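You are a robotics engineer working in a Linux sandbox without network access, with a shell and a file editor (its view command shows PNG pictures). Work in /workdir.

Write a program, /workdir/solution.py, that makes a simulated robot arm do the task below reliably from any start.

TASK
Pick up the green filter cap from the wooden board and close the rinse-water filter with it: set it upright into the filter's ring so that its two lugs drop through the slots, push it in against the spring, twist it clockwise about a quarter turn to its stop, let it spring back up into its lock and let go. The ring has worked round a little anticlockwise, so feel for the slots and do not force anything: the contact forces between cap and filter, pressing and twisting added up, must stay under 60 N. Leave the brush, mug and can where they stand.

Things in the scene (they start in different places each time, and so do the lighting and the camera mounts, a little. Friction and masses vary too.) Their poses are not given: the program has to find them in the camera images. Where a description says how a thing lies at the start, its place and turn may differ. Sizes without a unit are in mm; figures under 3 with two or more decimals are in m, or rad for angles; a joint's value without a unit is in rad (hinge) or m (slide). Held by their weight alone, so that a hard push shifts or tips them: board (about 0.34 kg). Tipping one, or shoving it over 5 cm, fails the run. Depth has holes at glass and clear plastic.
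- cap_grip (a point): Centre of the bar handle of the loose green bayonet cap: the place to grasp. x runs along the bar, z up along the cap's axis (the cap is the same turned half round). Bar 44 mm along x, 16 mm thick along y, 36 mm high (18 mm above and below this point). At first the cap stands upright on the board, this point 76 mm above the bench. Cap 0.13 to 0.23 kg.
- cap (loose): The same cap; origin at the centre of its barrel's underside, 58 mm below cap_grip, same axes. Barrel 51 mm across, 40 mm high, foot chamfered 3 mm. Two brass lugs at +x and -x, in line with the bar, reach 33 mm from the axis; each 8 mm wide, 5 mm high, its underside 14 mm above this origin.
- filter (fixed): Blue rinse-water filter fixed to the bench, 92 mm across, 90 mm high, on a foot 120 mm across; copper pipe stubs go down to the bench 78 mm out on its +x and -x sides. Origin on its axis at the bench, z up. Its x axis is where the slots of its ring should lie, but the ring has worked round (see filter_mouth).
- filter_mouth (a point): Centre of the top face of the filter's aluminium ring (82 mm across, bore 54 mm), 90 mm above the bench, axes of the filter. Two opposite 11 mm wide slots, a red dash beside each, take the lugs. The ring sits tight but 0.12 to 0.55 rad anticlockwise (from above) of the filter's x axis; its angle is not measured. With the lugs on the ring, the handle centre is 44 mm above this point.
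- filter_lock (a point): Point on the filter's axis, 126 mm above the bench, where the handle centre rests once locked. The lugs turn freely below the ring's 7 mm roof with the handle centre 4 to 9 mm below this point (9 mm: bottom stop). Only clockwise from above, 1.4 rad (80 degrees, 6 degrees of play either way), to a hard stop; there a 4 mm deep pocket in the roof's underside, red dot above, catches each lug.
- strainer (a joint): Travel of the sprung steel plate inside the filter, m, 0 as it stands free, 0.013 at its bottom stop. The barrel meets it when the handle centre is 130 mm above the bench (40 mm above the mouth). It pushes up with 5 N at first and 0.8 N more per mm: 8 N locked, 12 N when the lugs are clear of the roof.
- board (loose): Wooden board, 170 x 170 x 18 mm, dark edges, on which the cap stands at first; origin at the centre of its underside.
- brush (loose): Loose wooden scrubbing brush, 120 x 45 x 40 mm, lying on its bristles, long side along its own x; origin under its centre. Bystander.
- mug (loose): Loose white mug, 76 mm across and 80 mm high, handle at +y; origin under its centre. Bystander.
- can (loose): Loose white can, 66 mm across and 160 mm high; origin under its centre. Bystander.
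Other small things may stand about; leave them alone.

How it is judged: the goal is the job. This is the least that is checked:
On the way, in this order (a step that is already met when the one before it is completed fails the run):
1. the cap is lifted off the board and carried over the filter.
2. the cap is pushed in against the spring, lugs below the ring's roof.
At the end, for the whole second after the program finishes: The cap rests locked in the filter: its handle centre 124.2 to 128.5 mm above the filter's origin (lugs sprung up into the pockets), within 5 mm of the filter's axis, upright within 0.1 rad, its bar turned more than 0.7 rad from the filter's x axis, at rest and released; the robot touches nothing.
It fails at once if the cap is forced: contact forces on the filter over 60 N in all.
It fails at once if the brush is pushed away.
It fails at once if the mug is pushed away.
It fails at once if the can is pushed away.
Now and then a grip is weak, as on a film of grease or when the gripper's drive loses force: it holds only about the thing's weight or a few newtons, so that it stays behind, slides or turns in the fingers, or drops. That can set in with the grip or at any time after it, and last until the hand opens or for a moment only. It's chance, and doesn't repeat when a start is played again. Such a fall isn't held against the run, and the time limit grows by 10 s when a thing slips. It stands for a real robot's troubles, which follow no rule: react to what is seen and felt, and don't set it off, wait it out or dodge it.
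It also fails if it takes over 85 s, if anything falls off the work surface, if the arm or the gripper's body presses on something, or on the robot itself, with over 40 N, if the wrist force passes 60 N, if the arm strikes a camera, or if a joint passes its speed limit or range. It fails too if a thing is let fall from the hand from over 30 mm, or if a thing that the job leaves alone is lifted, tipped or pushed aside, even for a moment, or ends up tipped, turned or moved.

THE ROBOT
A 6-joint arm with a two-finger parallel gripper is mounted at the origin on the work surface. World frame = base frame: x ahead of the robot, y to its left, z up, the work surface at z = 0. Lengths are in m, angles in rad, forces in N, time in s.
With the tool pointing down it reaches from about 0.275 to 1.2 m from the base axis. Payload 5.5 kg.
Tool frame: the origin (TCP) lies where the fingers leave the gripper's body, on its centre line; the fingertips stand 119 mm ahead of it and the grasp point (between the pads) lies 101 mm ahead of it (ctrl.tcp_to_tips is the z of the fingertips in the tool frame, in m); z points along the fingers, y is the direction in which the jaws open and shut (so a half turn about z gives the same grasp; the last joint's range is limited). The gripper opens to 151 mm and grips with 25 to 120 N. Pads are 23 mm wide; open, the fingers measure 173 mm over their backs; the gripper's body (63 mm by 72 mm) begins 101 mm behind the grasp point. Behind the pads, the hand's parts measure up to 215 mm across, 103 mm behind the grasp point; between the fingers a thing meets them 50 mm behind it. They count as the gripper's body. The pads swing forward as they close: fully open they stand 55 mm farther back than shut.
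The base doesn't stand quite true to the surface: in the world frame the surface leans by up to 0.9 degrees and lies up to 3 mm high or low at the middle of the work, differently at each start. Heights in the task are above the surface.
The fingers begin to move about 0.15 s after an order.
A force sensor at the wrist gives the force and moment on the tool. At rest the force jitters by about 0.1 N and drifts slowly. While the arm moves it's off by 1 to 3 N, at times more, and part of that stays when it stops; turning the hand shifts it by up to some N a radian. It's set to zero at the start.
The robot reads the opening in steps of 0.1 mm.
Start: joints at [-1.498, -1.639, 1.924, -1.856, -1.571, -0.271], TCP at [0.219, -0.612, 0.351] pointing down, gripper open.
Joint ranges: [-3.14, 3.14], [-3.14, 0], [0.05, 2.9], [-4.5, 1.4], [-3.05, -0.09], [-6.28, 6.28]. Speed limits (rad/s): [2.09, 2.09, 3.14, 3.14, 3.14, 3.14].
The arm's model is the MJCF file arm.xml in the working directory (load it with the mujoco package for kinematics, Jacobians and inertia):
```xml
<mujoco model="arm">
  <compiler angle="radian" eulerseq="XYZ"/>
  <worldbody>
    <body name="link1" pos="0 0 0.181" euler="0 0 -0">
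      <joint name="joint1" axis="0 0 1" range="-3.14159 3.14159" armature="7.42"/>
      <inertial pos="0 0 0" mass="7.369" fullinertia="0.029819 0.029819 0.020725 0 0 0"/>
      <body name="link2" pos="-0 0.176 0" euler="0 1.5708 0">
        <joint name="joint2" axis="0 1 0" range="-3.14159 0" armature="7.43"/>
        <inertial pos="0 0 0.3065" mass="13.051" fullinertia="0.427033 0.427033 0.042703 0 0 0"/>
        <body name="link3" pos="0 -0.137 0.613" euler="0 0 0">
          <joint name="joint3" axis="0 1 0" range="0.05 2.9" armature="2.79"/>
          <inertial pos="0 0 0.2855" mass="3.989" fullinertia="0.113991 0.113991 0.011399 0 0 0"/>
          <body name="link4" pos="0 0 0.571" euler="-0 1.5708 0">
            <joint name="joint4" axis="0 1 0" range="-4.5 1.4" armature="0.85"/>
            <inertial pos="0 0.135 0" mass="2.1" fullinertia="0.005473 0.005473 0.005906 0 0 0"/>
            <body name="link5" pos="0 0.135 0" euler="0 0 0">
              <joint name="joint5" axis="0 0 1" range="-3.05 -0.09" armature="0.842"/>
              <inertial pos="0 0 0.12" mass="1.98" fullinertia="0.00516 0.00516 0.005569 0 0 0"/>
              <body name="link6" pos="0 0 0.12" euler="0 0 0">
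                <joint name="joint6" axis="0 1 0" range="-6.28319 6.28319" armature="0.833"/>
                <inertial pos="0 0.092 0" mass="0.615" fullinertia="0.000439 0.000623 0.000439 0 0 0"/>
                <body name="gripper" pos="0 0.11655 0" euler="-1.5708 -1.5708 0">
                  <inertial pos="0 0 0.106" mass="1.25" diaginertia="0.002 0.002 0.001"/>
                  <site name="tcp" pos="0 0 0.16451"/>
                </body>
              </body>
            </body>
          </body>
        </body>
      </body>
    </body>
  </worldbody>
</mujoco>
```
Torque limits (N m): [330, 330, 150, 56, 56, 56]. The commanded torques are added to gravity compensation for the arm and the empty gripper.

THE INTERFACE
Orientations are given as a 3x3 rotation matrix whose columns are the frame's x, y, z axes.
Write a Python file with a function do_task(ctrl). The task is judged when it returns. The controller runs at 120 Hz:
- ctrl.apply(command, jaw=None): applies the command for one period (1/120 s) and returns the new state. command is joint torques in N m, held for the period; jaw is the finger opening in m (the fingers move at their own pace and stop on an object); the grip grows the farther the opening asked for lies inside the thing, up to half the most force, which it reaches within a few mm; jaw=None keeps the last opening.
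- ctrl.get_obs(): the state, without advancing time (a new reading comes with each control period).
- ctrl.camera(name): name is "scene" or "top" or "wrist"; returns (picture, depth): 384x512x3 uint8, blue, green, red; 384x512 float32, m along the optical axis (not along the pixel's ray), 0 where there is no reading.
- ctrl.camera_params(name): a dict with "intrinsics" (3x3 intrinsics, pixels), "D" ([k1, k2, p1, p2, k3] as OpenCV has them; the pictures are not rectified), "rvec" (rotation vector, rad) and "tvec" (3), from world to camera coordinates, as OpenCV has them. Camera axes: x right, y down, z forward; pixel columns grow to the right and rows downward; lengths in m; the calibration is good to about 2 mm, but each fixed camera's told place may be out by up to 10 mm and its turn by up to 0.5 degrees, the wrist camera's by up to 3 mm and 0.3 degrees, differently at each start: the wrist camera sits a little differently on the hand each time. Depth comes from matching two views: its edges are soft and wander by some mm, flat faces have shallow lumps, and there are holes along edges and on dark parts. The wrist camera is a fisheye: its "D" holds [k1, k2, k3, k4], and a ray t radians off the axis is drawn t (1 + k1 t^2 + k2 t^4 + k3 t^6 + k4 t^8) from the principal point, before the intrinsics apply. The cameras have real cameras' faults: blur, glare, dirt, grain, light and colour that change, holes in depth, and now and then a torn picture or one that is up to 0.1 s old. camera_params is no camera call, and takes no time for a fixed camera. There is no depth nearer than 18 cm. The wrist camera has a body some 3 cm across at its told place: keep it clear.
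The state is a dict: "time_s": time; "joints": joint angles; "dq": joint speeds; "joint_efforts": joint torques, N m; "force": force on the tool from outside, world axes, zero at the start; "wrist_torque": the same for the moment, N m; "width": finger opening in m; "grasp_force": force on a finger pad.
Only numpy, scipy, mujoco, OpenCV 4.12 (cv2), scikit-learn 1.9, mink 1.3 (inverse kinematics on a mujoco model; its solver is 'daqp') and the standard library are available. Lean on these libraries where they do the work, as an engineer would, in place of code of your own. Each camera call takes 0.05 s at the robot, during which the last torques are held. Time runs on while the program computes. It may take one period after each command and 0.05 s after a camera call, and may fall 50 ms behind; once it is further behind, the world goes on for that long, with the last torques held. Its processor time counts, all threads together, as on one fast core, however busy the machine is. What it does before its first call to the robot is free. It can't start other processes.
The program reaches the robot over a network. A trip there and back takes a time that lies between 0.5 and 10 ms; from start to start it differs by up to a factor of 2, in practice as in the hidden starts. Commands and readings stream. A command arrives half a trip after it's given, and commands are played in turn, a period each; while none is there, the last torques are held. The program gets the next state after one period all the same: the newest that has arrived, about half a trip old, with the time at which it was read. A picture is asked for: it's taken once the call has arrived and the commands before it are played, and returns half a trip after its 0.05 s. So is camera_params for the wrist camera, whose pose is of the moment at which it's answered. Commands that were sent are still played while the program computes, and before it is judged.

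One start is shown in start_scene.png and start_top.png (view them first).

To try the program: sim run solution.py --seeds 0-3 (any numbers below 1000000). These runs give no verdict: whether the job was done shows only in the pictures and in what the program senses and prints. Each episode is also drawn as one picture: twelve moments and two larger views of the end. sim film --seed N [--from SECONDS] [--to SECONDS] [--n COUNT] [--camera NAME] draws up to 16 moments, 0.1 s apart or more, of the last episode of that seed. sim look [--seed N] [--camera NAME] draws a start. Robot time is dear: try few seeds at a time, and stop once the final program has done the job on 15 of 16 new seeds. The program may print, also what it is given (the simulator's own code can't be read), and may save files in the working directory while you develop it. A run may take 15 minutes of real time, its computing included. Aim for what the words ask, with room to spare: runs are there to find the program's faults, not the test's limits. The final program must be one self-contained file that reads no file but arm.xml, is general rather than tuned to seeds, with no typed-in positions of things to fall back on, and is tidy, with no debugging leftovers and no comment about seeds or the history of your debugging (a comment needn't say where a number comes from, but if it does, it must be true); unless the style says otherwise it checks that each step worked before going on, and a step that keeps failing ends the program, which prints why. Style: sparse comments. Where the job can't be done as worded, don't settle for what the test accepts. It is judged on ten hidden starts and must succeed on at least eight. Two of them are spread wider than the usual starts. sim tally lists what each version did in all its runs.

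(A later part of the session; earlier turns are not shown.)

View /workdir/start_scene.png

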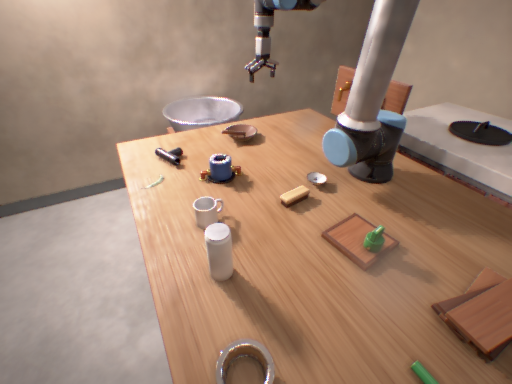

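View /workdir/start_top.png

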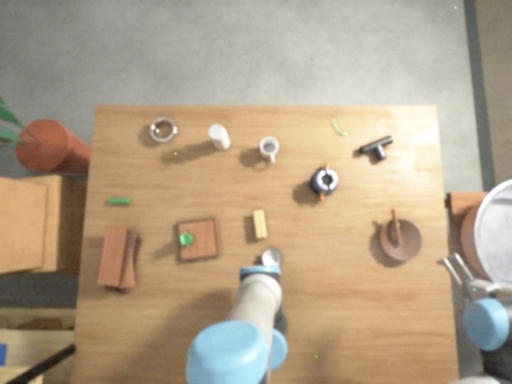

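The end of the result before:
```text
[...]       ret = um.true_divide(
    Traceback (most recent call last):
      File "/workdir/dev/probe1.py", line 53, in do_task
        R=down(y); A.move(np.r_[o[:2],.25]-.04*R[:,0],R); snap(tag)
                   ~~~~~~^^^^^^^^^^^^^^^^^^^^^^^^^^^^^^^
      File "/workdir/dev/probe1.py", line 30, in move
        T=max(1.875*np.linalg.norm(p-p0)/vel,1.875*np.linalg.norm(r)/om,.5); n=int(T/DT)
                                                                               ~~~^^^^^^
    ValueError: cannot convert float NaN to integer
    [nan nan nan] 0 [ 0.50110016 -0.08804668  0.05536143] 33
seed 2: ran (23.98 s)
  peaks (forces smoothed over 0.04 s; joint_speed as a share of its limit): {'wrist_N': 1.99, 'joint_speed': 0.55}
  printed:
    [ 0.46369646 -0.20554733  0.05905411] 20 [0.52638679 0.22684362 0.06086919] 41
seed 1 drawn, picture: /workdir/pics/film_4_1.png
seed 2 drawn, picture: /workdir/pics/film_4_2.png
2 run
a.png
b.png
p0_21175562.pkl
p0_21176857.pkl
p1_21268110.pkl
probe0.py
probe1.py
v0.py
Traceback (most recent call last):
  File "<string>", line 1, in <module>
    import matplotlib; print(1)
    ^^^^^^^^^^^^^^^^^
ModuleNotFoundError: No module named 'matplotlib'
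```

```bash
cd /workdir; cat > dev/plot.py <<'E'
import cv2,numpy as np
COL=[(0,0,220),(0,150,0),(220,0,0),(0,150,200),(180,0,180),(150,150,0)]
def plot(t,panels,fn,W=1500,H=190):
    rows=[]
    for name,Y in panels:
        Y=np.asarray(Y).reshape(len(t),-1); im=np.full((H,W,3),255,'u1'); lo,hi=np.nanmin(Y),np.nanmax(Y)+1e-9
        X=60+(t-t[0])/(t[-1]-t[0])*(W-70)
        for s in range(int(t[0])+1,int(t[-1])+1):
            x=int(60+(s-t[0])/(t[-1]-t[0])*(W-70)); cv2.line(im,(x,0),(x,H),(230,)*3); cv2.putText(im,str(s),(x,H-2),0,.35,(0,0,0))
        for v in np.linspace(lo,hi,5):
            y=int(H-12-(v-lo)/(hi-lo)*(H-24)); cv2.line(im,(60,y),(W,y),(230,)*3); cv2.putText(im,'%.3g'%v if abs(v)<100 else '%.1f'%v,(0,y+3),0,.4,(0,0,0))
        for k in range(Y.shape[1]):
            cv2.polylines(im,[np.c_[X,H-12-(Y[:,k]-lo)/(hi-lo)*(H-24)].astype('i4')],0,COL[k%6],1,16)
        cv2.putText(im,name,(70,14),0,.5,(0,0,0)); im[-1]=0; rows.append(im)
    cv2.imwrite(fn,np.vstack(rows))
E
cat > dev/v1.py <<'E'
import cv2,numpy as np,pickle,glob
from plot import plot
o=pickle.load(open(glob.glob('dev/p1_*.pkl')[0],'rb'))
ims=[v[1] for v in o['views']]
cv2.imwrite('dev/a.png',np.vstack([np.hstack([ims[i] for i in r]) for r in [(0,1,2),(3,4,5),(6,7,8)]]))
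L=o['log'];t=L[:,0]
e=L[:,1:7]-L[:,13:19]
plot(t,[('v',L[:,7:13]),('e mrad',e*1e3),('tau123',L[:,25:28]),('tau456',L[:,28:31]),('F',L[:,31:34]),('M',L[:,34:37]),('w',L[:,37])],'dev/b.png')
print(np.unique(np.round(np.diff(t),4),return_counts=True))
for j in range(6):
    v=L[:,7+j];a=np.gradient(v)*120;m=abs(v)>.03
    if m.sum()>10:print(j,np.linalg.lstsq(np.c_[np.sign(v),v,a,v*0+1][m],L[m,25+j])[0])
E
python dev/v1.py
```

View /workdir/dev/a.png

View /workdir/dev/b.png

```text
(array([0.0083, 0.0084, 0.0584, 0.0666, 0.0667]), array([1753,  877,    2,    4,    4]))
0 [ 9.87393735e-02  4.61977600e+00  8.57740531e+00 -8.06903256e-03]
1 [-1.39845768e-01  6.06036557e+00  1.03356464e+01 -4.27818998e-04]
2 [-0.08052032  2.73262484  4.21303178  0.07439595]
3 [0.00206654 0.56866255 1.06959333 0.0068148 ]
5 [-3.67092504e-03  5.59740791e-01  8.20954965e-01  1.04648159e-04]
```

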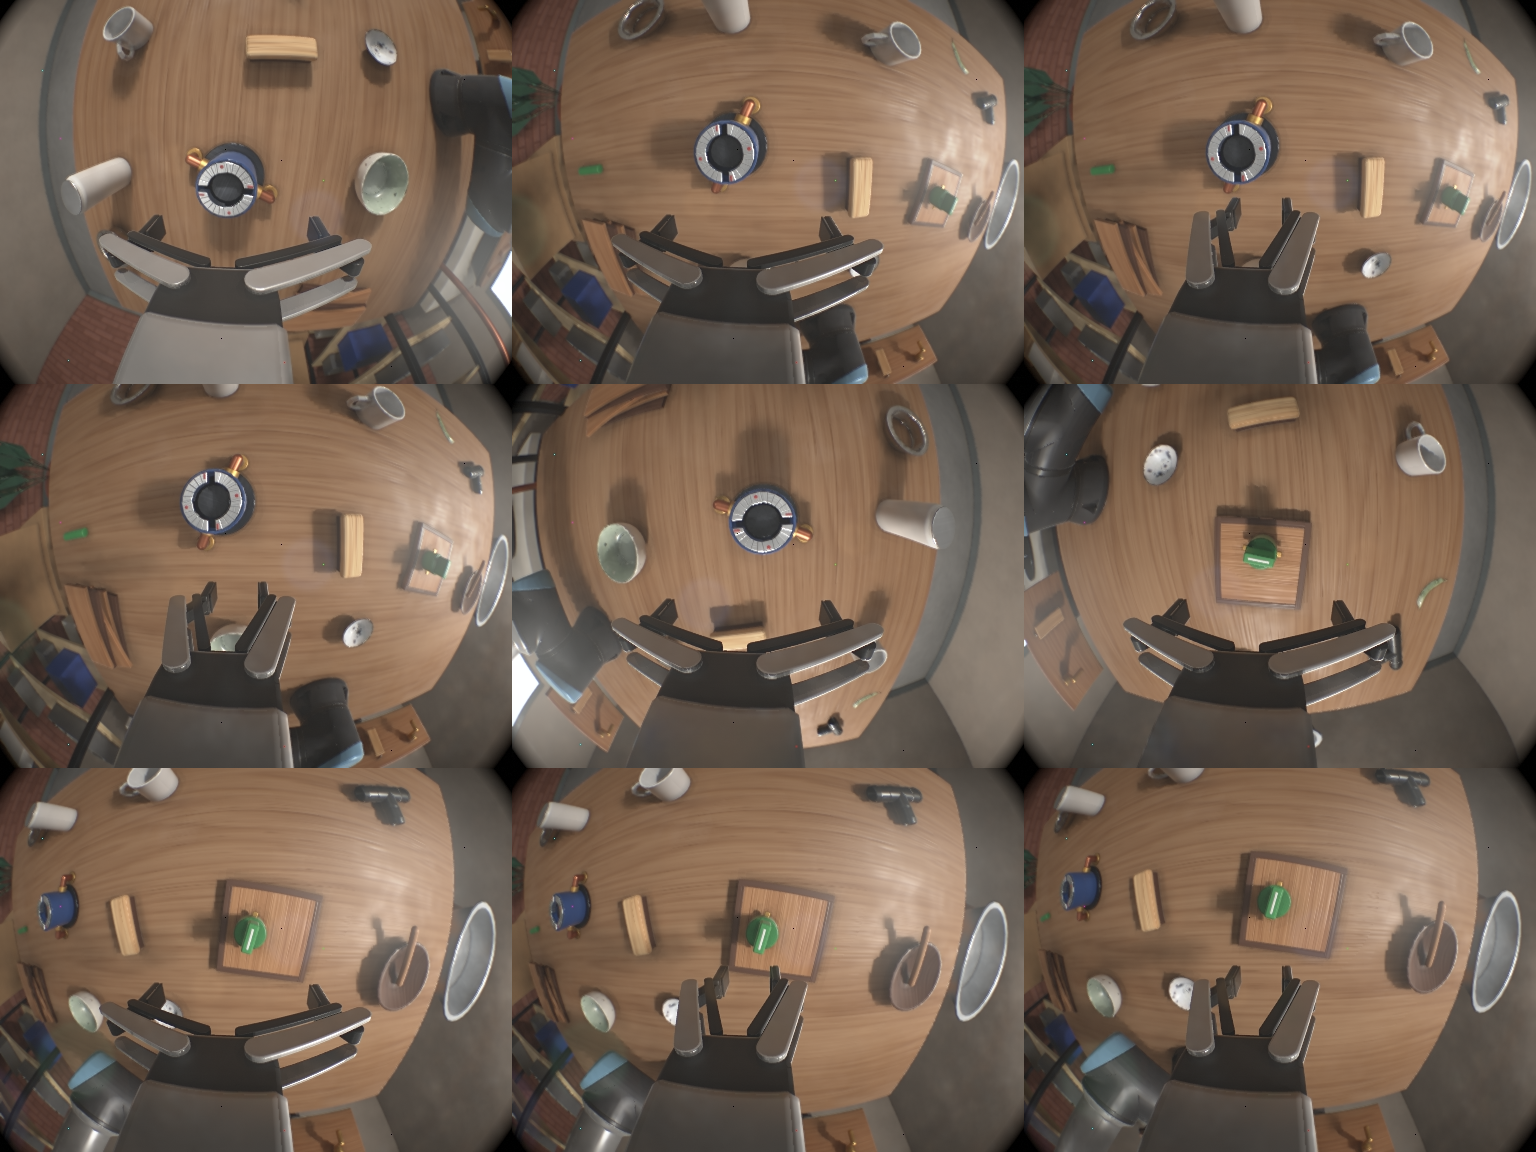

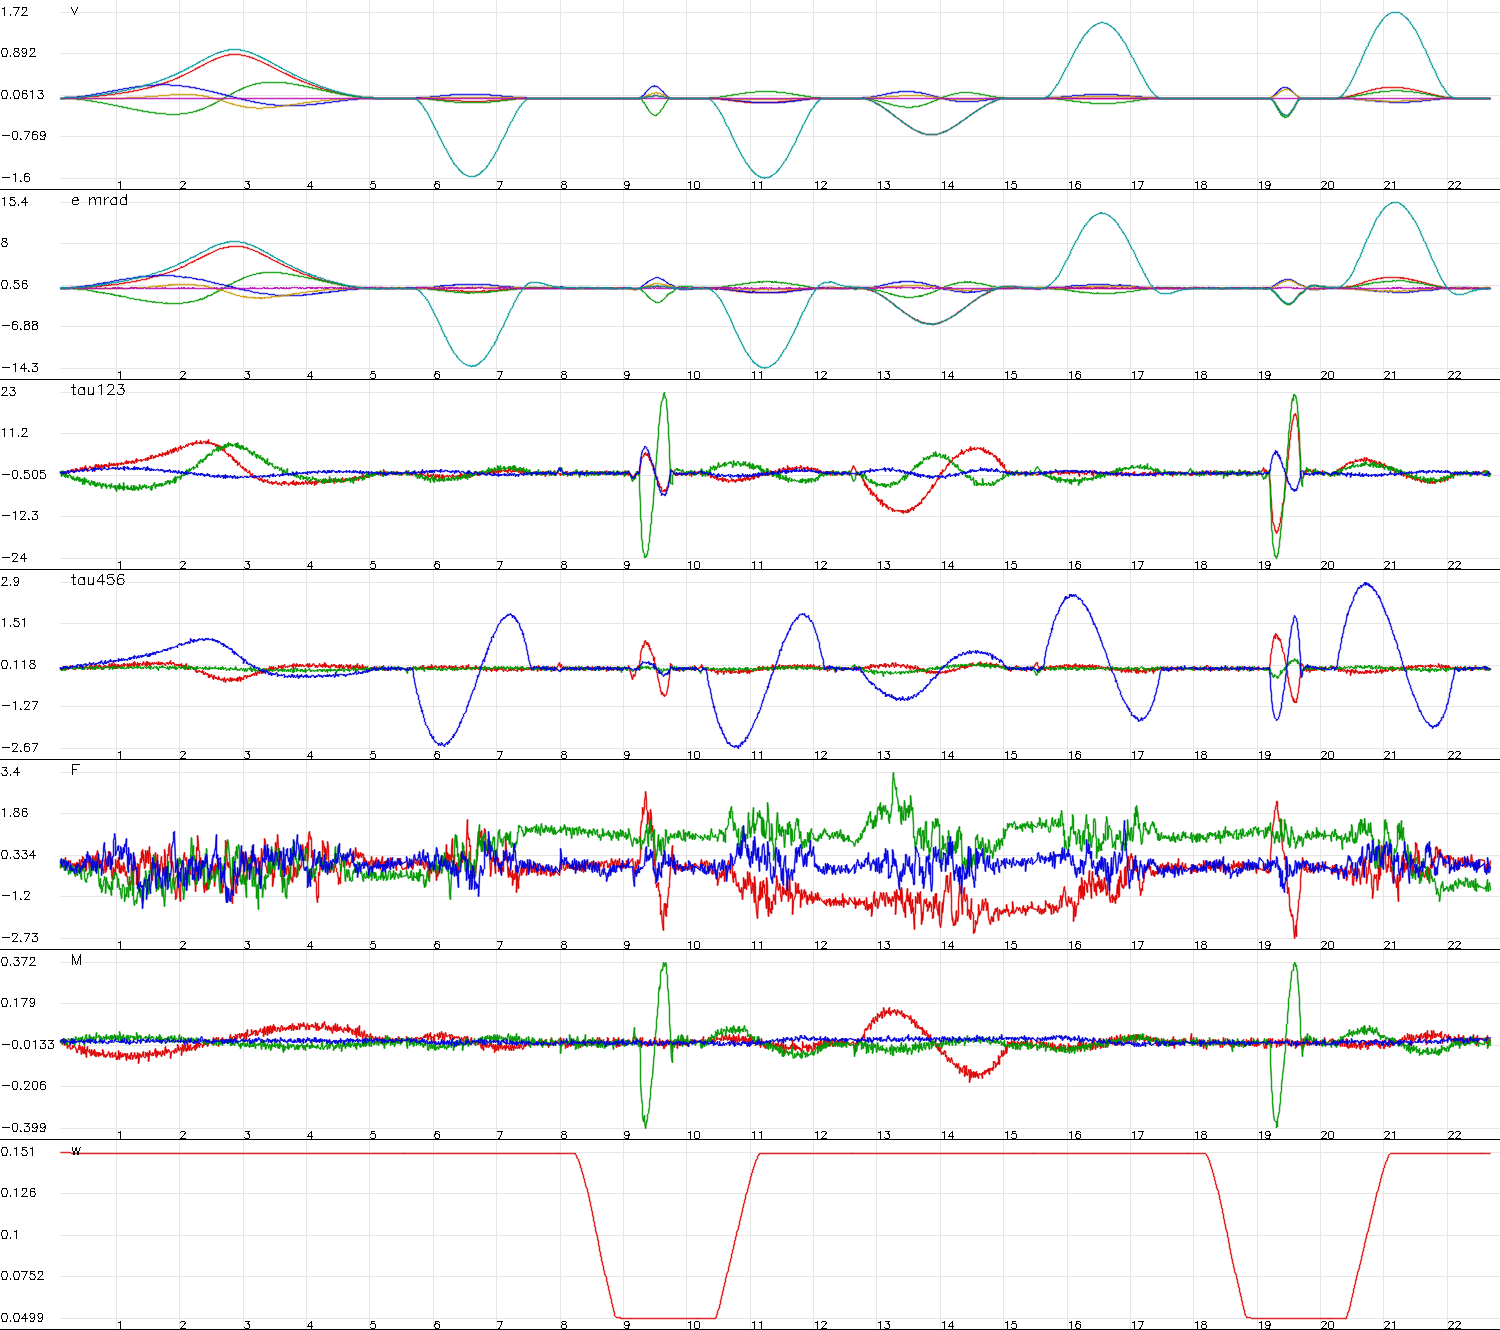

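```bash
cd /workdir; cat > dev/v2.py <<'E'
import cv2,numpy as np,pickle,glob
o=pickle.load(open(glob.glob('dev/p1_*.pkl')[0],'rb'))
def proj(P,c):
    return cv2.fisheye.projectPoints(P.reshape(-1,1,3),c['rvec'],c['tvec'],c['intrinsics'],c['D'])[0].reshape(P.shape[:-1]+(2,)).astype('f4')
def cloud(d,c):
    v,u=np.mgrid[:384,:512]; px=np.stack([u,v],-1).reshape(-1,1,2).astype('f8')
    xy=cv2.fisheye.undistortPoints(px,c['intrinsics'],c['D']).reshape(384,512,2)
    return (np.dstack([xy*d[...,None],d])-c['tvec'])@cv2.Rodrigues(c['rvec'])[0]
A=[];B=[]
for tag,im,d,c,ob in o['views']:
    g=np.linspace(.06,-.06,300);X,Y=np.meshgrid(g,g,indexing='ij');ctr=o[tag]
    uv=proj(np.dstack([X+ctr[0],Y+ctr[1],X*0+(.09 if tag=='fil' else .094)]),c)
    P=cloud(d,c);z=np.where(d>0,P[...,2],-1).astype('f4')
    a=cv2.remap(im,uv,None,cv2.INTER_CUBIC);zz=cv2.remap(z,uv,None,cv2.INTER_NEAREST)
    b=cv2.applyColorMap((np.clip(zz/.11,0,1)*255).astype('u1'),cv2.COLORMAP_TURBO);b[zz<-.5]=0
    for x in (a,b): cv2.drawMarker(x,(150,150),(255,255,0))
    A.append(a);B.append(b)
    m=(d>0)&(abs(P[...,2])<.012)&(np.linalg.norm(P[...,:2]-ctr[:2],axis=-1)<.25);Q=P[m]
    k=np.linalg.lstsq(np.c_[Q[:,:2]-ctr[:2],np.ones(len(Q))],Q[:,2])[0];print(tag,k.round(4),np.std(np.c_[Q[:,:2]-ctr[:2],np.ones(len(Q))]@k-Q[:,2]).round(4),np.percentile(zz[zz>.08],[25,50,75]).round(4))
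cv2.imwrite('dev/a.png',np.vstack([np.hstack(A[:5]),np.hstack(B[:5]),np.hstack(A[5:]),np.hstack(B[5:])]))
E
python dev/v2.py
```

View /workdir/dev/a.png

```text
fil [0.0007 0.0107 0.0033] 0.0012 [0.0893 0.0919 0.0929]
fil [0.0019 0.0086 0.0034] 0.0012 [0.0902 0.0922 0.093 ]
fil [0.0017 0.0088 0.0034] 0.0012 [0.0905 0.0924 0.0933]
fil [0.0018 0.0084 0.0034] 0.0012 [0.0902 0.0922 0.0931]
fil [0.0037 0.0095 0.0034] 0.0011 [0.0908 0.0923 0.0931]
cap [ 0.0032  0.0094 -0.0011] 0.0016 [0.09   0.0913 0.0921]
cap [ 0.0008  0.0089 -0.0011] 0.0016 [0.0909 0.0918 0.0924]
cap [ 0.0009  0.0089 -0.0011] 0.0015 [0.0914 0.0924 0.146 ]
cap [ 0.0009  0.0088 -0.0011] 0.0016 [0.0907 0.0916 0.0923]
cap [ 0.0007  0.0104 -0.0012] 0.0015 [0.0903 0.0915 0.092 ]
```

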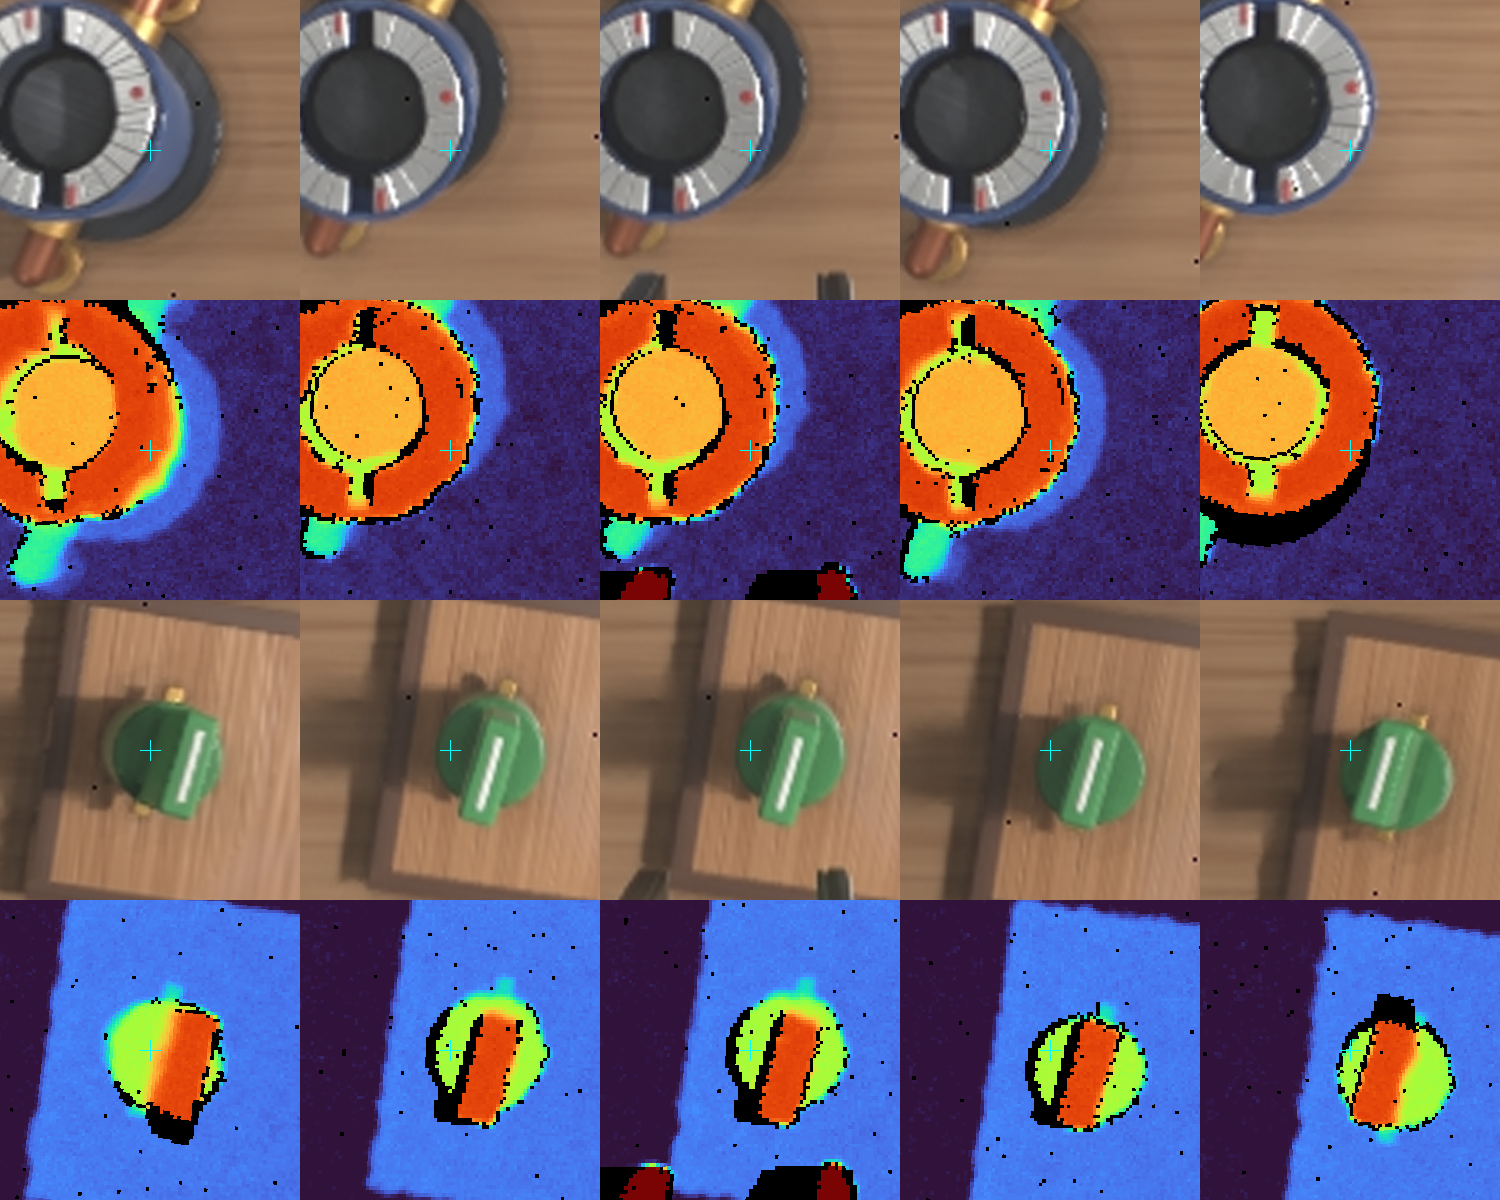

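```bash
cd /workdir; cat > solution.py <<'E'
"""Close the rinse-water filter with its bayonet cap."""
import cv2
import mink
import mujoco
import numpy as np
from scipy import linalg, ndimage, optimize
from scipy.spatial.transform import Rotation

DT = 1 / 120
UP = np.array([0.0, 0.0, 1.0])
TCP_TO_GRASP = 0.101
JOINT_DAMPING = np.array([4.8, 5.0, 2.6, 0.55, 0.55, 0.55])
BANDWIDTH = 20.0
CONTACT_STIFFNESS = np.array([700.0, 700.0, 2000.0, 60.0, 60.0, 15.0])

BAR_WIDTH, HANDLE_TO_TOP, HANDLE_TO_FOOT = 0.016, 0.018, 0.058
JAW_OPEN, JAW_SHUT = 0.032, 0.0
# Heights of the handle centre above the filter's mouth.
ON_RIM, ON_RING, ON_SPRING, LOCKED, BOTTOM = 0.058, 0.044, 0.040, 0.036, 0.027
LOCK_TURN, LOCK_PLAY = 1.4, 0.105

SURVEY_HEIGHT, VIEW_HEIGHT = 0.28, 0.16
PATCH_STEP, PATCH_HALF = 0.0005, 130
CELL, MAP_CORNER, MAP_SHAPE = 0.01, np.array([-0.2, -1.0]), (150, 200)


class Setback(Exception):
    """A step did not work; the job can be taken up again from a fresh look."""


def wrap(angle, period=2 * np.pi):
    return (angle + period / 2) % period - period / 2


def turn(axis, angle):
    return Rotation.from_rotvec(np.asarray(axis) * angle).as_matrix()


def heading(vector):
    return np.arctan2(vector[1], vector[0])


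def ease(u):
    return u ** 3 * (10 - 15 * u + 6 * u * u)


class Arm:
    """Torque control of the grasp point: stiff in free space, compliant in contact."""

    def __init__(self, ctrl):
        self.model = mujoco.MjModel.from_xml_path("arm.xml")
        self.model.opt.gravity[:] = 0
        self.model.site_pos[0, 2] += TCP_TO_GRASP
        self.data = mujoco.MjData(self.model)
        self.config = mink.Configuration(self.model)
        self.task = mink.FrameTask("tcp", "site", 1.0, 1.0)
        self.limits = [mink.ConfigurationLimit(self.model),
                       mink.VelocityLimit(self.model, {f"joint{i + 1}": v for i, v in
                                                       enumerate([1.7, 1.7, 2.6, 2.6, 2.6, 2.7])})]
        self.ctrl = ctrl
        self.jaw = None
        self.watch = None
        self.compliant = False
        self.bias = np.zeros(6)
        self.calm = np.zeros(6)
        self.filtered = np.zeros(6)
        self.zero = np.zeros(6)
        self.read(ctrl.get_obs())
        self.rebase()

    def read(self, obs):
        self.obs = obs
        self.data.qpos[:] = obs["joints"]
        mujoco.mj_kinematics(self.model, self.data)
        self.pos = self.data.site_xpos[0].copy()
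        self.rot = self.data.site_xmat[0].reshape(3, 3).copy()
        self.filtered += 0.25 * (np.r_[obs["force"], obs["wrist_torque"]] - self.filtered)

    @property
    def time(self):
        return self.obs["time_s"]

    @property
    def wrench(self):
        return self.filtered - self.zero

    def rebase(self):
        self.config.update(self.obs["joints"])
        self.ref_pos, self.ref_rot, self.ref_speed = self.pos, self.rot, np.zeros(6)

    def step(self, pos, rot):
        model, data = self.model, self.data
        error = self.config.q - self.obs["joints"]
        self.ref_pos, self.ref_rot = pos, rot
        self.task.set_target(mink.SE3.from_rotation_and_translation(mink.SO3.from_matrix(rot), pos))
        speed = mink.solve_ik(self.config, [self.task], DT, "daqp", damping=1e-8, limits=self.limits)
        self.config.integrate_inplace(speed, DT)
        data.qvel[:] = speed
        data.qacc[:] = 0 if self.compliant else np.clip((speed - self.ref_speed) / DT, -10, 10)
        self.ref_speed = speed
        mujoco.mj_inverse(model, data)
        mass = np.zeros((6, 6))
        mujoco.mj_fullM(model, mass, data.qM)
        speed_error = speed - self.obs["dq"]
        if self.compliant:
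            jac = np.zeros((6, 6))
            mujoco.mj_jacSite(model, data, jac[:3], jac[3:], 0)
            stiffness = jac.T @ (CONTACT_STIFFNESS[:, None] * jac)
            squares, modes = linalg.eigh(stiffness, mass)
            shapes = mass @ modes
            feedback = stiffness @ error + shapes @ (1.7 * np.sqrt(squares) * (shapes.T @ speed_error))
        else:
            self.bias += mass @ error * BANDWIDTH ** 3 / 5 * DT
            feedback = mass @ (BANDWIDTH ** 2 * error + 1.6 * BANDWIDTH * speed_error)
        self.calm += 0.06 * (self.bias + feedback - self.calm)
        torque = data.qfrc_inverse + JOINT_DAMPING * speed + self.bias + feedback
        self.read(self.ctrl.apply(torque, self.jaw))
        if self.watch:
            self.watch()

    def hold(self, seconds):
        for _ in range(round(seconds / DT)):
            self.step(self.ref_pos, self.ref_rot)

    def pause(self):
        """Leave a noise-free holding torque on while the program looks or computes."""
        self.read(self.ctrl.apply(self.calm, self.jaw))

    def tare(self, seconds=0.3):
        readings = []
        for _ in range(round(seconds / DT)):
            self.hold(DT)
            readings.append(self.filtered.copy())
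        self.zero = np.mean(readings[len(readings) // 2:], axis=0)

    def soften(self):
        self.bias, self.compliant = self.calm.copy(), True

    def stiffen(self):
        if self.compliant:
            self.compliant = False
            self.rebase()

    def move(self, pos, rot=None, via=(), speed=0.5, spin=2.0, accel=1.2):
        """Go to a pose in one smooth stroke, rounding the corners at the via points."""
        start_rot = self.ref_rot
        rot = start_rot if rot is None else rot
        swing = Rotation.from_matrix(rot @ start_rot.T).as_rotvec()
        corners = np.array([self.ref_pos, *via, pos])
        along = np.r_[0, np.cumsum(np.linalg.norm(np.diff(corners, axis=0), axis=1) + 1e-9)]
        angle = np.linalg.norm(swing)
        duration = max(1.875 * along[-1] / speed, np.sqrt(5.8 * along[-1] / accel),
                       1.875 * angle / spin, np.sqrt(5.8 * angle / 5), 0.25)
        progress = ease(np.linspace(0, 1, round(duration / DT) + 1))
        path = np.column_stack([np.interp(progress * along[-1], along, c) for c in corners.T])
        if len(via):
            path = ndimage.gaussian_filter1d(np.pad(path, ((30, 30), (0, 0)), "edge"), 10, axis=0, truncate=3)
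            progress = np.pad(progress, 30, "edge")
        for point, u in zip(path, progress):
            self.step(point, turn(swing, u) @ start_rot)


class View:
    """A colour and depth picture with its points in the world frame."""
    rays = {}

    def __init__(self, name, params, picture, depth):
        self.params, self.picture = params, picture
        self.rot = cv2.Rodrigues(np.asarray(params["rvec"], float))[0].T
        self.eye = -self.rot @ np.ravel(params["tvec"])
        if name not in self.rays:
            rows, cols = np.indices(depth.shape)
            pixels = np.dstack([cols, rows]).reshape(-1, 1, 2).astype(np.float32)
            undistort = cv2.fisheye.undistortPoints if name == "wrist" else cv2.undistortPoints
            flat = undistort(pixels, params["intrinsics"], params["D"]).reshape(*depth.shape, 2)
            self.rays[name] = np.dstack([flat, np.ones_like(depth)]).astype(np.float32)
        self.points = cv2.transform(self.rays[name] * depth[..., None], np.c_[self.rot, self.eye])
        self.valid = (depth > 0) & (np.abs(self.rays[name]).max(axis=2) < 3)
        self.depth = depth
        hsv = cv2.cvtColor(cv2.GaussianBlur(picture, (3, 3), 0), cv2.COLOR_BGR2HSV)
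        self.green = cv2.inRange(hsv, (42, 65, 20), (92, 255, 255)) > 0
        self.blue = cv2.inRange(hsv, (100, 55, 20), (132, 255, 255)) > 0

    def near(self, centre, radius):
        offset = self.points[..., :2] - np.float32(centre[:2])
        return self.valid & (offset[..., 0] ** 2 + offset[..., 1] ** 2 < radius ** 2)

    def patch(self, centre):
        """Picture and heights resampled on the level plane through centre (columns x, rows y)."""
        side = np.linspace(-PATCH_HALF, PATCH_HALF, 2 * PATCH_HALF + 1) * PATCH_STEP
        x, y = np.meshgrid(side, side)
        grid = np.dstack([x, y, 0 * x]) + centre
        p = self.params
        pixels = cv2.fisheye.projectPoints(grid.reshape(-1, 1, 3), p["rvec"], p["tvec"], p["intrinsics"], p["D"])[0]
        pixels = pixels.reshape(*x.shape, 2).astype(np.float32)
        heights = np.where(self.valid, self.points[..., 2] - centre[2], np.nan).astype(np.float32)
        return (cv2.remap(self.picture, pixels, None, cv2.INTER_CUBIC),
                cv2.remap(heights, pixels, None, cv2.INTER_NEAREST), x, y)


def fit_bench(view):
    """Coefficients of the bench plane z = a x + b y + c."""
    points = view.points[::4, ::4][view.near(view.eye, 0.35)[::4, ::4]].astype(float)
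    points = points[np.abs(points[:, 2]) < 0.025]
    if len(points) < 200:
        raise Setback("the bench is not in view")
    rows = np.c_[points[:, :2], np.ones(len(points))]
    plane = np.array([0, 0, np.median(points[:, 2])])
    for band in (0.008, 0.005, 0.003):
        inside = np.abs(rows @ plane - points[:, 2]) < band
        plane = np.linalg.lstsq(rows[inside], points[inside, 2], rcond=None)[0]
    return plane


def colour_spots(views, colour, low, high):
    """Places within reach where the colour shows between two heights, likeliest first."""
    votes = np.zeros(MAP_SHAPE)
    for view in views:
        mask = getattr(view, colour) & view.valid
        points, area = view.points[mask], (view.depth[mask] / view.params["intrinsics"][0, 0]) ** 2
        reach = np.hypot(points[:, 0], points[:, 1])
        keep = (points[:, 2] > low) & (points[:, 2] < high) & (reach > 0.27) & (reach < 1.1)
        cells, inside = map_cells(points[keep])
        np.add.at(votes, tuple(cells.T), area[keep][inside])
    votes = ndimage.gaussian_filter(votes, 2.5)
    peaks = np.argwhere((votes == ndimage.maximum_filter(votes, 9)) & (votes > max(0.15 * votes.max(), 1e-6)))
    peaks = sorted(peaks, key=lambda cell: -votes[tuple(cell)])
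    return [MAP_CORNER + (cell + 0.5) * CELL for cell in peaks[:3]]


def map_cells(points):
    cells = np.floor((points[:, :2] - MAP_CORNER) / CELL).astype(int)
    inside = np.all((cells >= 0) & (cells < MAP_SHAPE), axis=1)
    return cells[inside], inside


def measure_ring(view, guess):
    """Centre of the ring's top face and the direction of its slots."""
    points = view.points[view.near(guess, 0.075)]
    points = points[np.abs(points[:, 2] - 0.09) < 0.018]
    if len(points) < 300:
        raise Setback("no ring where the filter should be")
    level = np.percentile(points[:, 2], 70)
    top = points[np.abs(points[:, 2] - level) < 0.004]
    centre = np.r_[top[:, :2].mean(axis=0), np.median(top[:, 2])].astype(float)
    picture, heights, x, y = view.patch(centre)
    radius = np.hypot(x, y)
    grey = cv2.cvtColor(picture, cv2.COLOR_BGR2GRAY).astype(np.float32)
    flush, sunk = np.abs(heights) < 0.004, heights < -0.006
    grey = np.minimum(grey / np.percentile(grey[flush], 60), 1)
    cue = (grey + 0.5 * flush - 0.5 * sunk).astype(np.float32)

    def template(angle):
        slot = np.abs(y * np.cos(angle) - x * np.sin(angle)) < 0.0055
        return cv2.GaussianBlur(((radius > 0.027) & (radius < 0.042) & ~slot).astype(np.float32), (0, 0), 1.5)

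    margin = PATCH_HALF - 90
    best = -1
    for angle in np.arange(0, np.pi, 0.13):
        match = cv2.matchTemplate(cue[::2, ::2], template(angle)[margin:-margin:2, margin:-margin:2],
                                  cv2.TM_CCOEFF_NORMED)
        _, score, _, place = cv2.minMaxLoc(match)
        if score > best:
            best, pose = score, np.r_[(2 * np.array(place) - margin) * PATCH_STEP, angle]

    inner = radius[::2, ::2] < 0.038
    inner &= radius[::2, ::2] > 0.021
    u, v, wanted = x[::2, ::2][inner], y[::2, ::2][inner], template(0)[::2, ::2][inner]
    grey = cv2.GaussianBlur(grey, (0, 0), 1)

    def misfit(p):
        c, s = np.cos(p[2]), np.sin(p[2])
        where = np.array([p[1] + s * u + c * v, p[0] + c * u - s * v]) / PATCH_STEP + PATCH_HALF
        return ndimage.map_coordinates(grey, where, order=1, output=float) - p[3] * wanted - p[4]

    fit = optimize.least_squares(misfit, np.r_[pose, 0.7, 0.2], x_scale=[1e-3, 1e-3, 0.03, 0.1, 0.1], max_nfev=15).x
    if best < 0.5:
        raise Setback("the ring's slots cannot be made out")
    if fit[3] > 0.15 and np.linalg.norm(fit[:2] - pose[:2]) < 0.004 and abs(fit[2] - pose[2]) < 0.15:
        pose = fit[:3]
    return centre + np.r_[pose[:2], 0], pose[2]


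def measure_bar(view, guess):
    """Handle centre and bar direction of an upright cap, from the white stripe on the bar's top."""
    points = view.points[view.near(guess, 0.06) & view.green]
    if len(points) < 150:
        raise Setback("no cap where it should be")
    top = points[points[:, 2] > np.percentile(points[:, 2], 95) - 0.005]
    centre = np.r_[top[:, :2].mean(axis=0), np.median(top[:, 2])].astype(float)
    picture, heights, x, y = view.patch(centre)
    flush = cv2.morphologyEx(np.uint8(np.abs(heights) < 0.005), cv2.MORPH_CLOSE, np.ones((7, 7)))
    flush = (cv2.erode(flush, np.ones((5, 5))) > 0) & (np.hypot(x, y) < 0.028)
    white = picture.min(axis=2).astype(float)
    low, high = np.percentile(white[flush], [35, 97])
    labels, _ = ndimage.label(flush & (white > (low + high) / 2))
    stripe = labels == np.argmax(np.bincount(labels.ravel())[1:]) + 1
    spots = np.c_[x[stripe], y[stripe]]
    spread, axes = np.linalg.eigh(np.cov(spots.T))
    print("stripe", np.sqrt(12 * spread), spots.mean(axis=0))
    return centre + np.r_[spots.mean(axis=0), -HANDLE_TO_TOP], heading(axes[:, 1])


class Job:
    def __init__(self, ctrl):
        self.ctrl = ctrl
        self.arm = Arm(ctrl)
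        self.heights = np.zeros(MAP_SHAPE)
        self.normal = UP
        self.sight_error = np.zeros(3)

    def say(self, text):
        print(f"{self.arm.time:5.1f} s  {text}")

    def pointing_down(self, yaw):
        along = np.array([np.cos(yaw), np.sin(yaw), 0])
        across = np.cross(along, self.normal)
        across /= np.linalg.norm(across)
        return np.column_stack([np.cross(self.normal, across), across, -self.normal])

    @property
    def yaw(self):
        return heading(self.arm.rot[:, 0])

    def nearest_yaw(self, yaw):
        """Of the two equivalent hand turns, the nearer one that leaves the last joint room."""
        change = wrap(yaw - self.yaw, np.pi)
        if abs(self.arm.obs["joints"][5] - change) > 3.6:
            change -= np.sign(change) * np.pi
        return self.yaw + change

    def look(self, name="wrist", shots=3):
        arm, frames = self.arm, []
        arm.hold(0.25)
        arm.pause()
        params = self.ctrl.camera_params(name)
        for _ in range(shots):
            frames.append(self.ctrl.camera(name))
        pictures, depths = (np.stack(f) for f in zip(*frames))
        picture, depth = pictures[0], depths[0]
        if shots == 3:
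            picture, depth = (np.maximum(np.minimum(a, b), np.minimum(np.maximum(a, b), c))
                              for a, b, c in (pictures, depths))
        view = View(name, params, picture, depth)
        view.hand_rot, view.hand_pos = arm.rot, arm.pos
        return view

    def chart(self, view):
        """Add what stands on the bench to the height map."""
        points = view.points[view.valid & (view.points[..., 2] > 0.012)]
        local = (points - view.hand_pos) @ view.hand_rot
        hand = (np.abs(local[:, 0]) < 0.06) & (np.abs(local[:, 1]) < 0.12) & (local[:, 2] < 0.035)
        points = points[~hand & (points[:, 2] < 0.3) & (np.hypot(points[:, 0], points[:, 1]) > 0.26)
                        & (np.linalg.norm(points[:, :2] - view.eye[:2], axis=1) < 0.5)]
        cells, inside = map_cells(points)
        heights, counts = np.zeros(MAP_SHAPE), np.zeros(MAP_SHAPE)
        np.maximum.at(heights, tuple(cells.T), points[inside, 2])
        np.add.at(counts, tuple(cells.T), 1)
        self.heights = np.maximum(self.heights, heights * (counts > 3))

    def tallest(self, start, end, radius):
        cells = map_cells(np.array([start[:2], end[:2]]))[0]
        corridor = np.zeros(MAP_SHAPE, np.uint8)
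        cv2.line(corridor, cells[0, ::-1].tolist(), cells[-1, ::-1].tolist(), 1, round(2 * radius / CELL))
        return self.heights[corridor > 0].max()

    def travel(self, pos, rot, hanging=0.018, **pace):
        """Go to a pose over everything charted on the way."""
        start = self.arm.ref_pos
        safe = self.tallest(start, pos, 0.065) + hanging + 0.025
        via = [np.r_[p[:2], safe] for p in (start, pos) if p[2] < safe]
        self.arm.move(pos, rot, via, **pace)

    def view_from_above(self, spot, yaw, height=VIEW_HEIGHT):
        rot = self.pointing_down(yaw)
        pos = np.r_[spot[:2] - (rot @ self.camera_offset)[:2], 0]
        pos[2] = max(height, self.tallest(pos, pos, 0.07) + 0.045)
        self.travel(pos, rot)
        return self.look()

    def survey(self):
        arm = self.arm
        arm.jaw = JAW_OPEN
        views = [self.look(name, 1) for name in ("top", "scene")]
        self.camera_offset = (View("wrist", self.ctrl.camera_params("wrist"), *self.ctrl.camera("wrist")).eye
                              - arm.pos) @ arm.rot
        spots = colour_spots(views, "blue", 0.02, 0.11)[:1] + colour_spots(views, "green", 0.025, 0.11)[:1]
        if not spots:
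            raise Setback("neither filter nor cap is in view")
        middle = np.mean(spots, axis=0)
        views.append(self.view_from_above(middle, heading(middle), SURVEY_HEIGHT))
        self.chart(views[-1])
        self.filter_spots = colour_spots(views, "blue", 0.02, 0.11)
        self.cap_spots = colour_spots(views, "green", 0.025, 0.11)
        self.say(f"{spots} filter {self.filter_spots} cap {self.cap_spots}")

    def locate_filter(self):
        """Two views half a turn apart cancel the wrist camera's mounting error and reveal it."""
        spot, found = self.filter_spots[0], []
        first = self.nearest_yaw(heading(spot) + np.pi / 2)
        back = -np.sign(wrap(first - heading(spot)))
        for yaw in (first, first + back * (np.pi - 0.02)):
            view = self.view_from_above(spot, yaw)
            spot, slots = measure_ring(view, spot)
            found.append((spot, slots, fit_bench(view)))
            self.chart(view)
        centres, angles, planes = (np.array(f) for f in zip(*found))
        self.mouth = centres.mean(axis=0)
        self.slots = angles[0] + wrap(angles[1] - angles[0], np.pi) / 2
        self.sight_error[:2] = ((centres[1] - self.mouth) @ view.hand_rot)[:2]
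        self.bench = planes.mean(axis=0)
        self.normal = np.r_[-self.bench[:2], 1] / np.linalg.norm(np.r_[self.bench[:2], 1])
        self.say(f"filter {centres} {angles} {planes} err {self.sight_error}")

    def locate_cap(self):
        spot = self.cap_spots[0]
        view = self.view_from_above(spot, self.yaw)
        centre, bar = measure_bar(view, spot)
        self.chart(view)
        self.say(f"cap {centre - view.hand_rot @ self.sight_error} {bar}")
        view = self.view_from_above(centre, self.nearest_yaw(bar))
        centre, bar = measure_bar(view, centre)
        centre -= view.hand_rot @ self.sight_error
        self.say(f"cap {centre} {bar}")
        return centre, bar

    def press(self, force, speed, floor=-np.inf, spin=0.0, seconds=8.0):
        """Sink along the bench normal with bounded force until the hand stalls or reaches floor."""
        arm, track = self.arm, []
        for _ in range(round(seconds / DT)):
            lead = arm.pos[2] - arm.ref_pos[2]
            sink = np.clip(0.1 * (force / CONTACT_STIFFNESS[2] - lead), -speed * DT, speed * DT)
            arm.step(arm.ref_pos - sink * self.normal, arm.ref_rot)
            track.append(arm.pos[2])
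            if arm.pos[2] < floor:
                return True
            if len(track) > 25 and track[-25] - track[-1] < 0.0002 and lead * CONTACT_STIFFNESS[2] > 0.85 * force:
                break
        return False

    def grasp(self, centre, bar):
        arm = self.arm
        rot = self.pointing_down(self.nearest_yaw(bar))
        above = centre + 0.05 * self.normal
        arm.move(centre + 0.005 * self.normal, rot, [above], speed=0.25)
        arm.tare()
        arm.soften()
        self.press(3.0, 0.012, floor=centre[2] - 0.012)
        self.say(f"touch {arm.pos - centre} {arm.wrench}")
        self.mouth[2] += arm.pos[2] + 0.0017 - centre[2]
        arm.move(arm.pos + 0.003 * self.normal)
        arm.jaw = JAW_SHUT
        arm.hold(0.7)
        self.say(f"grip {arm.obs['width']} {arm.obs['grasp_force']} {arm.wrench} {arm.pos - centre}")
        arm.stiffen()
        self.look()

    def carry(self):
        arm = self.arm
        arm.move(arm.ref_pos + 0.025 * self.normal, speed=0.1)
        self.look()
        self.say(f"lifted {arm.wrench}")
        rot = self.pointing_down(self.nearest_yaw(self.slots))
        self.travel(self.mouth + (ON_RIM + 0.008) * self.normal, rot, hanging=HANDLE_TO_FOOT, speed=0.35)
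        self.look()

    def depth(self):
        return self.arm.pos[2] - 0.0013 - self.mouth[2]

    def insert(self):
        arm = self.arm
        arm.tare()
        arm.soften()
        self.press(7, 0.015)
        self.say(f"in {self.depth()} {arm.wrench} {arm.pos - self.mouth}")
        self.press(19, 0.01)
        self.say(f"bottom {self.depth()} {arm.wrench} {arm.pos - self.mouth}")
        bottom = arm.pos[2]
        arm.move(np.r_[arm.pos[:2], bottom + 0.002 - 12 / CONTACT_STIFFNESS[2]])
        arm.hold(0.2)
        self.say(f"ready {self.depth()} {arm.wrench}")
        start = self.yaw
        arm.move(arm.ref_pos, self.pointing_down(start - 1.22), spin=0.9)
        self.say(f"turned {wrap(start - self.yaw)} {self.depth()} {arm.wrench}")
        for _ in range(900):
            arm.step(arm.ref_pos, turn(self.normal, -0.06 * DT) @ arm.ref_rot)
            if arm.wrench[5] > 0.45:
                break
        self.say(f"stop {wrap(start - self.yaw)} {self.depth()} {arm.wrench}")
        arm.move(arm.ref_pos, self.pointing_down(self.yaw + 0.06), spin=0.3)
        arm.move(np.r_[arm.ref_pos[:2], bottom + 0.0095], speed=0.02)
        arm.hold(0.3)
        self.say(f"lock {wrap(start - self.yaw)} {self.depth()} {arm.wrench}")
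        self.look()
        arm.jaw = JAW_OPEN
        arm.hold(0.6)
        arm.stiffen()
        arm.move(arm.ref_pos + 0.06 * self.normal)
        view = self.view_from_above(self.mouth, self.yaw, 0.2)
        centre, bar = measure_bar(view, self.mouth)
        self.say(f"end {centre - view.hand_rot @ self.sight_error - self.mouth} {wrap(self.slots - bar, np.pi)}")

    def run(self):
        self.survey()
        self.locate_filter()
        self.grasp(*self.locate_cap())
        self.carry()
        self.insert()


def do_task(ctrl):
    Job(ctrl).run()
E
cat > dev/tail.py <<'E'

# ---- recording harness
import pickle as _pk, time as _tm
np.set_printoptions(precision=4, suppress=True, linewidth=200)
class _Rec:
    def __init__(s,c): s.c=c; s.log=[]; s.shots=[]; s.p={}; s.tcp_to_tips=c.tcp_to_tips; s.job=None
    def get_obs(s): return s.c.get_obs()
    def camera_params(s,n): s.p[n]=s.c.camera_params(n); return s.p[n]
    def camera(s,n): return s.c.camera(n)
    def apply(s,tau,jaw=None):
        o=s.c.apply(tau,jaw); a=s.job.arm
        s.log.append(np.r_[o['time_s'],a.pos,heading(a.rot[:,0]),a.ref_pos,heading(a.ref_rot[:,0]),o['force'],o['wrist_torque'],o['width'],o['grasp_force'],a.compliant,o['joints']])
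        return o
def do_task(ctrl):
    r=_Rec(ctrl); j=Job(r); r.job=j; look=j.look
    def lk(name='wrist',*a,**k):
        v=look(name,*a,**k); r.shots.append((j.arm.time,name,v.params,v.picture,v.depth,j.arm.pos,j.arm.rot)); return v
    j.look=lk
    if '_hook' in globals(): _hook(j)
    try: j.run()
    finally:
        fn='/workdir/dev/rec/%d.pkl'%(_tm.time()*1000%1e9); print(fn)
        _pk.dump(dict(log=np.array(r.log),shots=r.shots,state={k:v for k,v in j.__dict__.items() if isinstance(v,(np.ndarray,float,list))}),open(fn,'wb'))
E
cat > dev/go.sh <<'E'
#!/bin/bash
cd /workdir; mkdir -p dev/rec; cat solution.py dev/tail.py $2 > dev/run.py; sim run dev/run.py --seeds $1 | tee -a dev/all.txt
E
cat > dev/pl.py <<'E'
import sys,pickle,numpy as np,cv2
from plot import plot
o=pickle.load(open(sys.argv[1],'rb'));L=o['log']
a,b=(float(x) for x in sys.argv[2:4]) if len(sys.argv)>3 else (0,1e3)
L=L[(L[:,0]>a)&(L[:,0]<b)];t=L[:,0]
plot(t,[('z, ref mm',L[:,[3,7]]*1e3),('xy err mm',(L[:,1:3]-L[:,5:7])*1e3),('yaw',np.unwrap(L[:,[4,8]],axis=0)),('F',L[:,9:12]),('M',L[:,12:15]),('w mm',L[:,15]*1e3),('gf',L[:,16])],'/workdir/dev/b.png',H=170)
ims=[cv2.putText(s[3].copy(),'%.1f'%s[0],(5,20),0,.7,(0,255,255),2) for s in o['shots'] if a<s[0]<b][-12:]
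while len(ims)%3 or not ims: ims.append(np.zeros((384,512,3),'u1'))
cv2.imwrite('/workdir/dev/a.png',np.vstack([np.hstack(ims[i:i+3]) for i in range(0,len(ims),3)]))
E
chmod +x dev/go.sh; dev/go.sh 1
```

```text
seed 1: stopped at 0.00 s: the program stopped with an error, or used up its computing time (0.0 s)
  peaks (forces smoothed over 0.04 s; joint_speed as a share of its limit): {'wrist_N': 0.0, 'joint_speed': 0.0}
  printed:
    Traceback (most recent call last):
      File "/workdir/dev/run.py", line 532, in do_task
        try: j.run()
             ~~~~~^^
      File "/workdir/dev/run.py", line 504, in run
        self.survey()
        ~~~~~~~~~~~^^
      File "/workdir/dev/run.py", line 384, in survey
        views = [self.look(name, 1) for name in ("top", "scene")]
                 ~~~~~~~~~^^^^^^^^^
      File "/workdir/dev/run.py", line 529, in lk
        v=look(name,*a,**k); r.shots.append((j.arm.time,name,v.params,v.picture,v.depth,j.arm.pos,j.arm.rot)); return v
      File "/workdir/dev/run.py", line 334, in look
        arm.hold(0.25)
        ~~~~~~~~^^^^^^
      File "/workdir/dev/run.py", line 123, in hold
        self.step(self.ref_pos, self.ref_rot)
        ~~~~~~~~~^^^^^^^^^^^^^^^^^^^^^^^^^^^^
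      File "/workdir/dev/run.py", line 103, in step
        mujoco.mj_fullM(model, mass, data.qM)
        ~~~~~~~~~~~~~~~^^^^^^^^^^^^^^^^^^^^^^
    TypeError: mj_fullM(): incompatible function arguments. The following argument types are supported:
        1. (m: mujoco._structs.MjModel, d: mujoco._structs.MjData, dst: typing.Annotated[numpy.typing.NDArray[numpy.float64], "[m, n]", "flags.writeable", "flags.c_contiguous"]) -> None
    
    Invoked with: <mujoco._structs.MjModel object at 0x7f3d607a4370>, array([[0., 0., 0., 0., 0., 0.],
           [0., 0., 0., 0., 0., 0.],
           [0., 0., 0., 0., 0., 0.],
           [0., 0., 0., 0., 0., 0.],
           [0., 0., 0., 0., 0., 0.],
           [0., 0., 0., 0., 0., 0.]]), array([10.4606, 13.565 , -1.1922,  5.9162,  1.9376,  0.2381,  0.9856,  0.4422,  0.2179,  0.0584,  0.9171, -0.    , -0.    , -0.    ,  0.2095,  0.8346, -0.    ,  0.    ,  0.    , -0.    , -0.0016])
    /workdir/dev/rec/221481460.pkl
1 run
```

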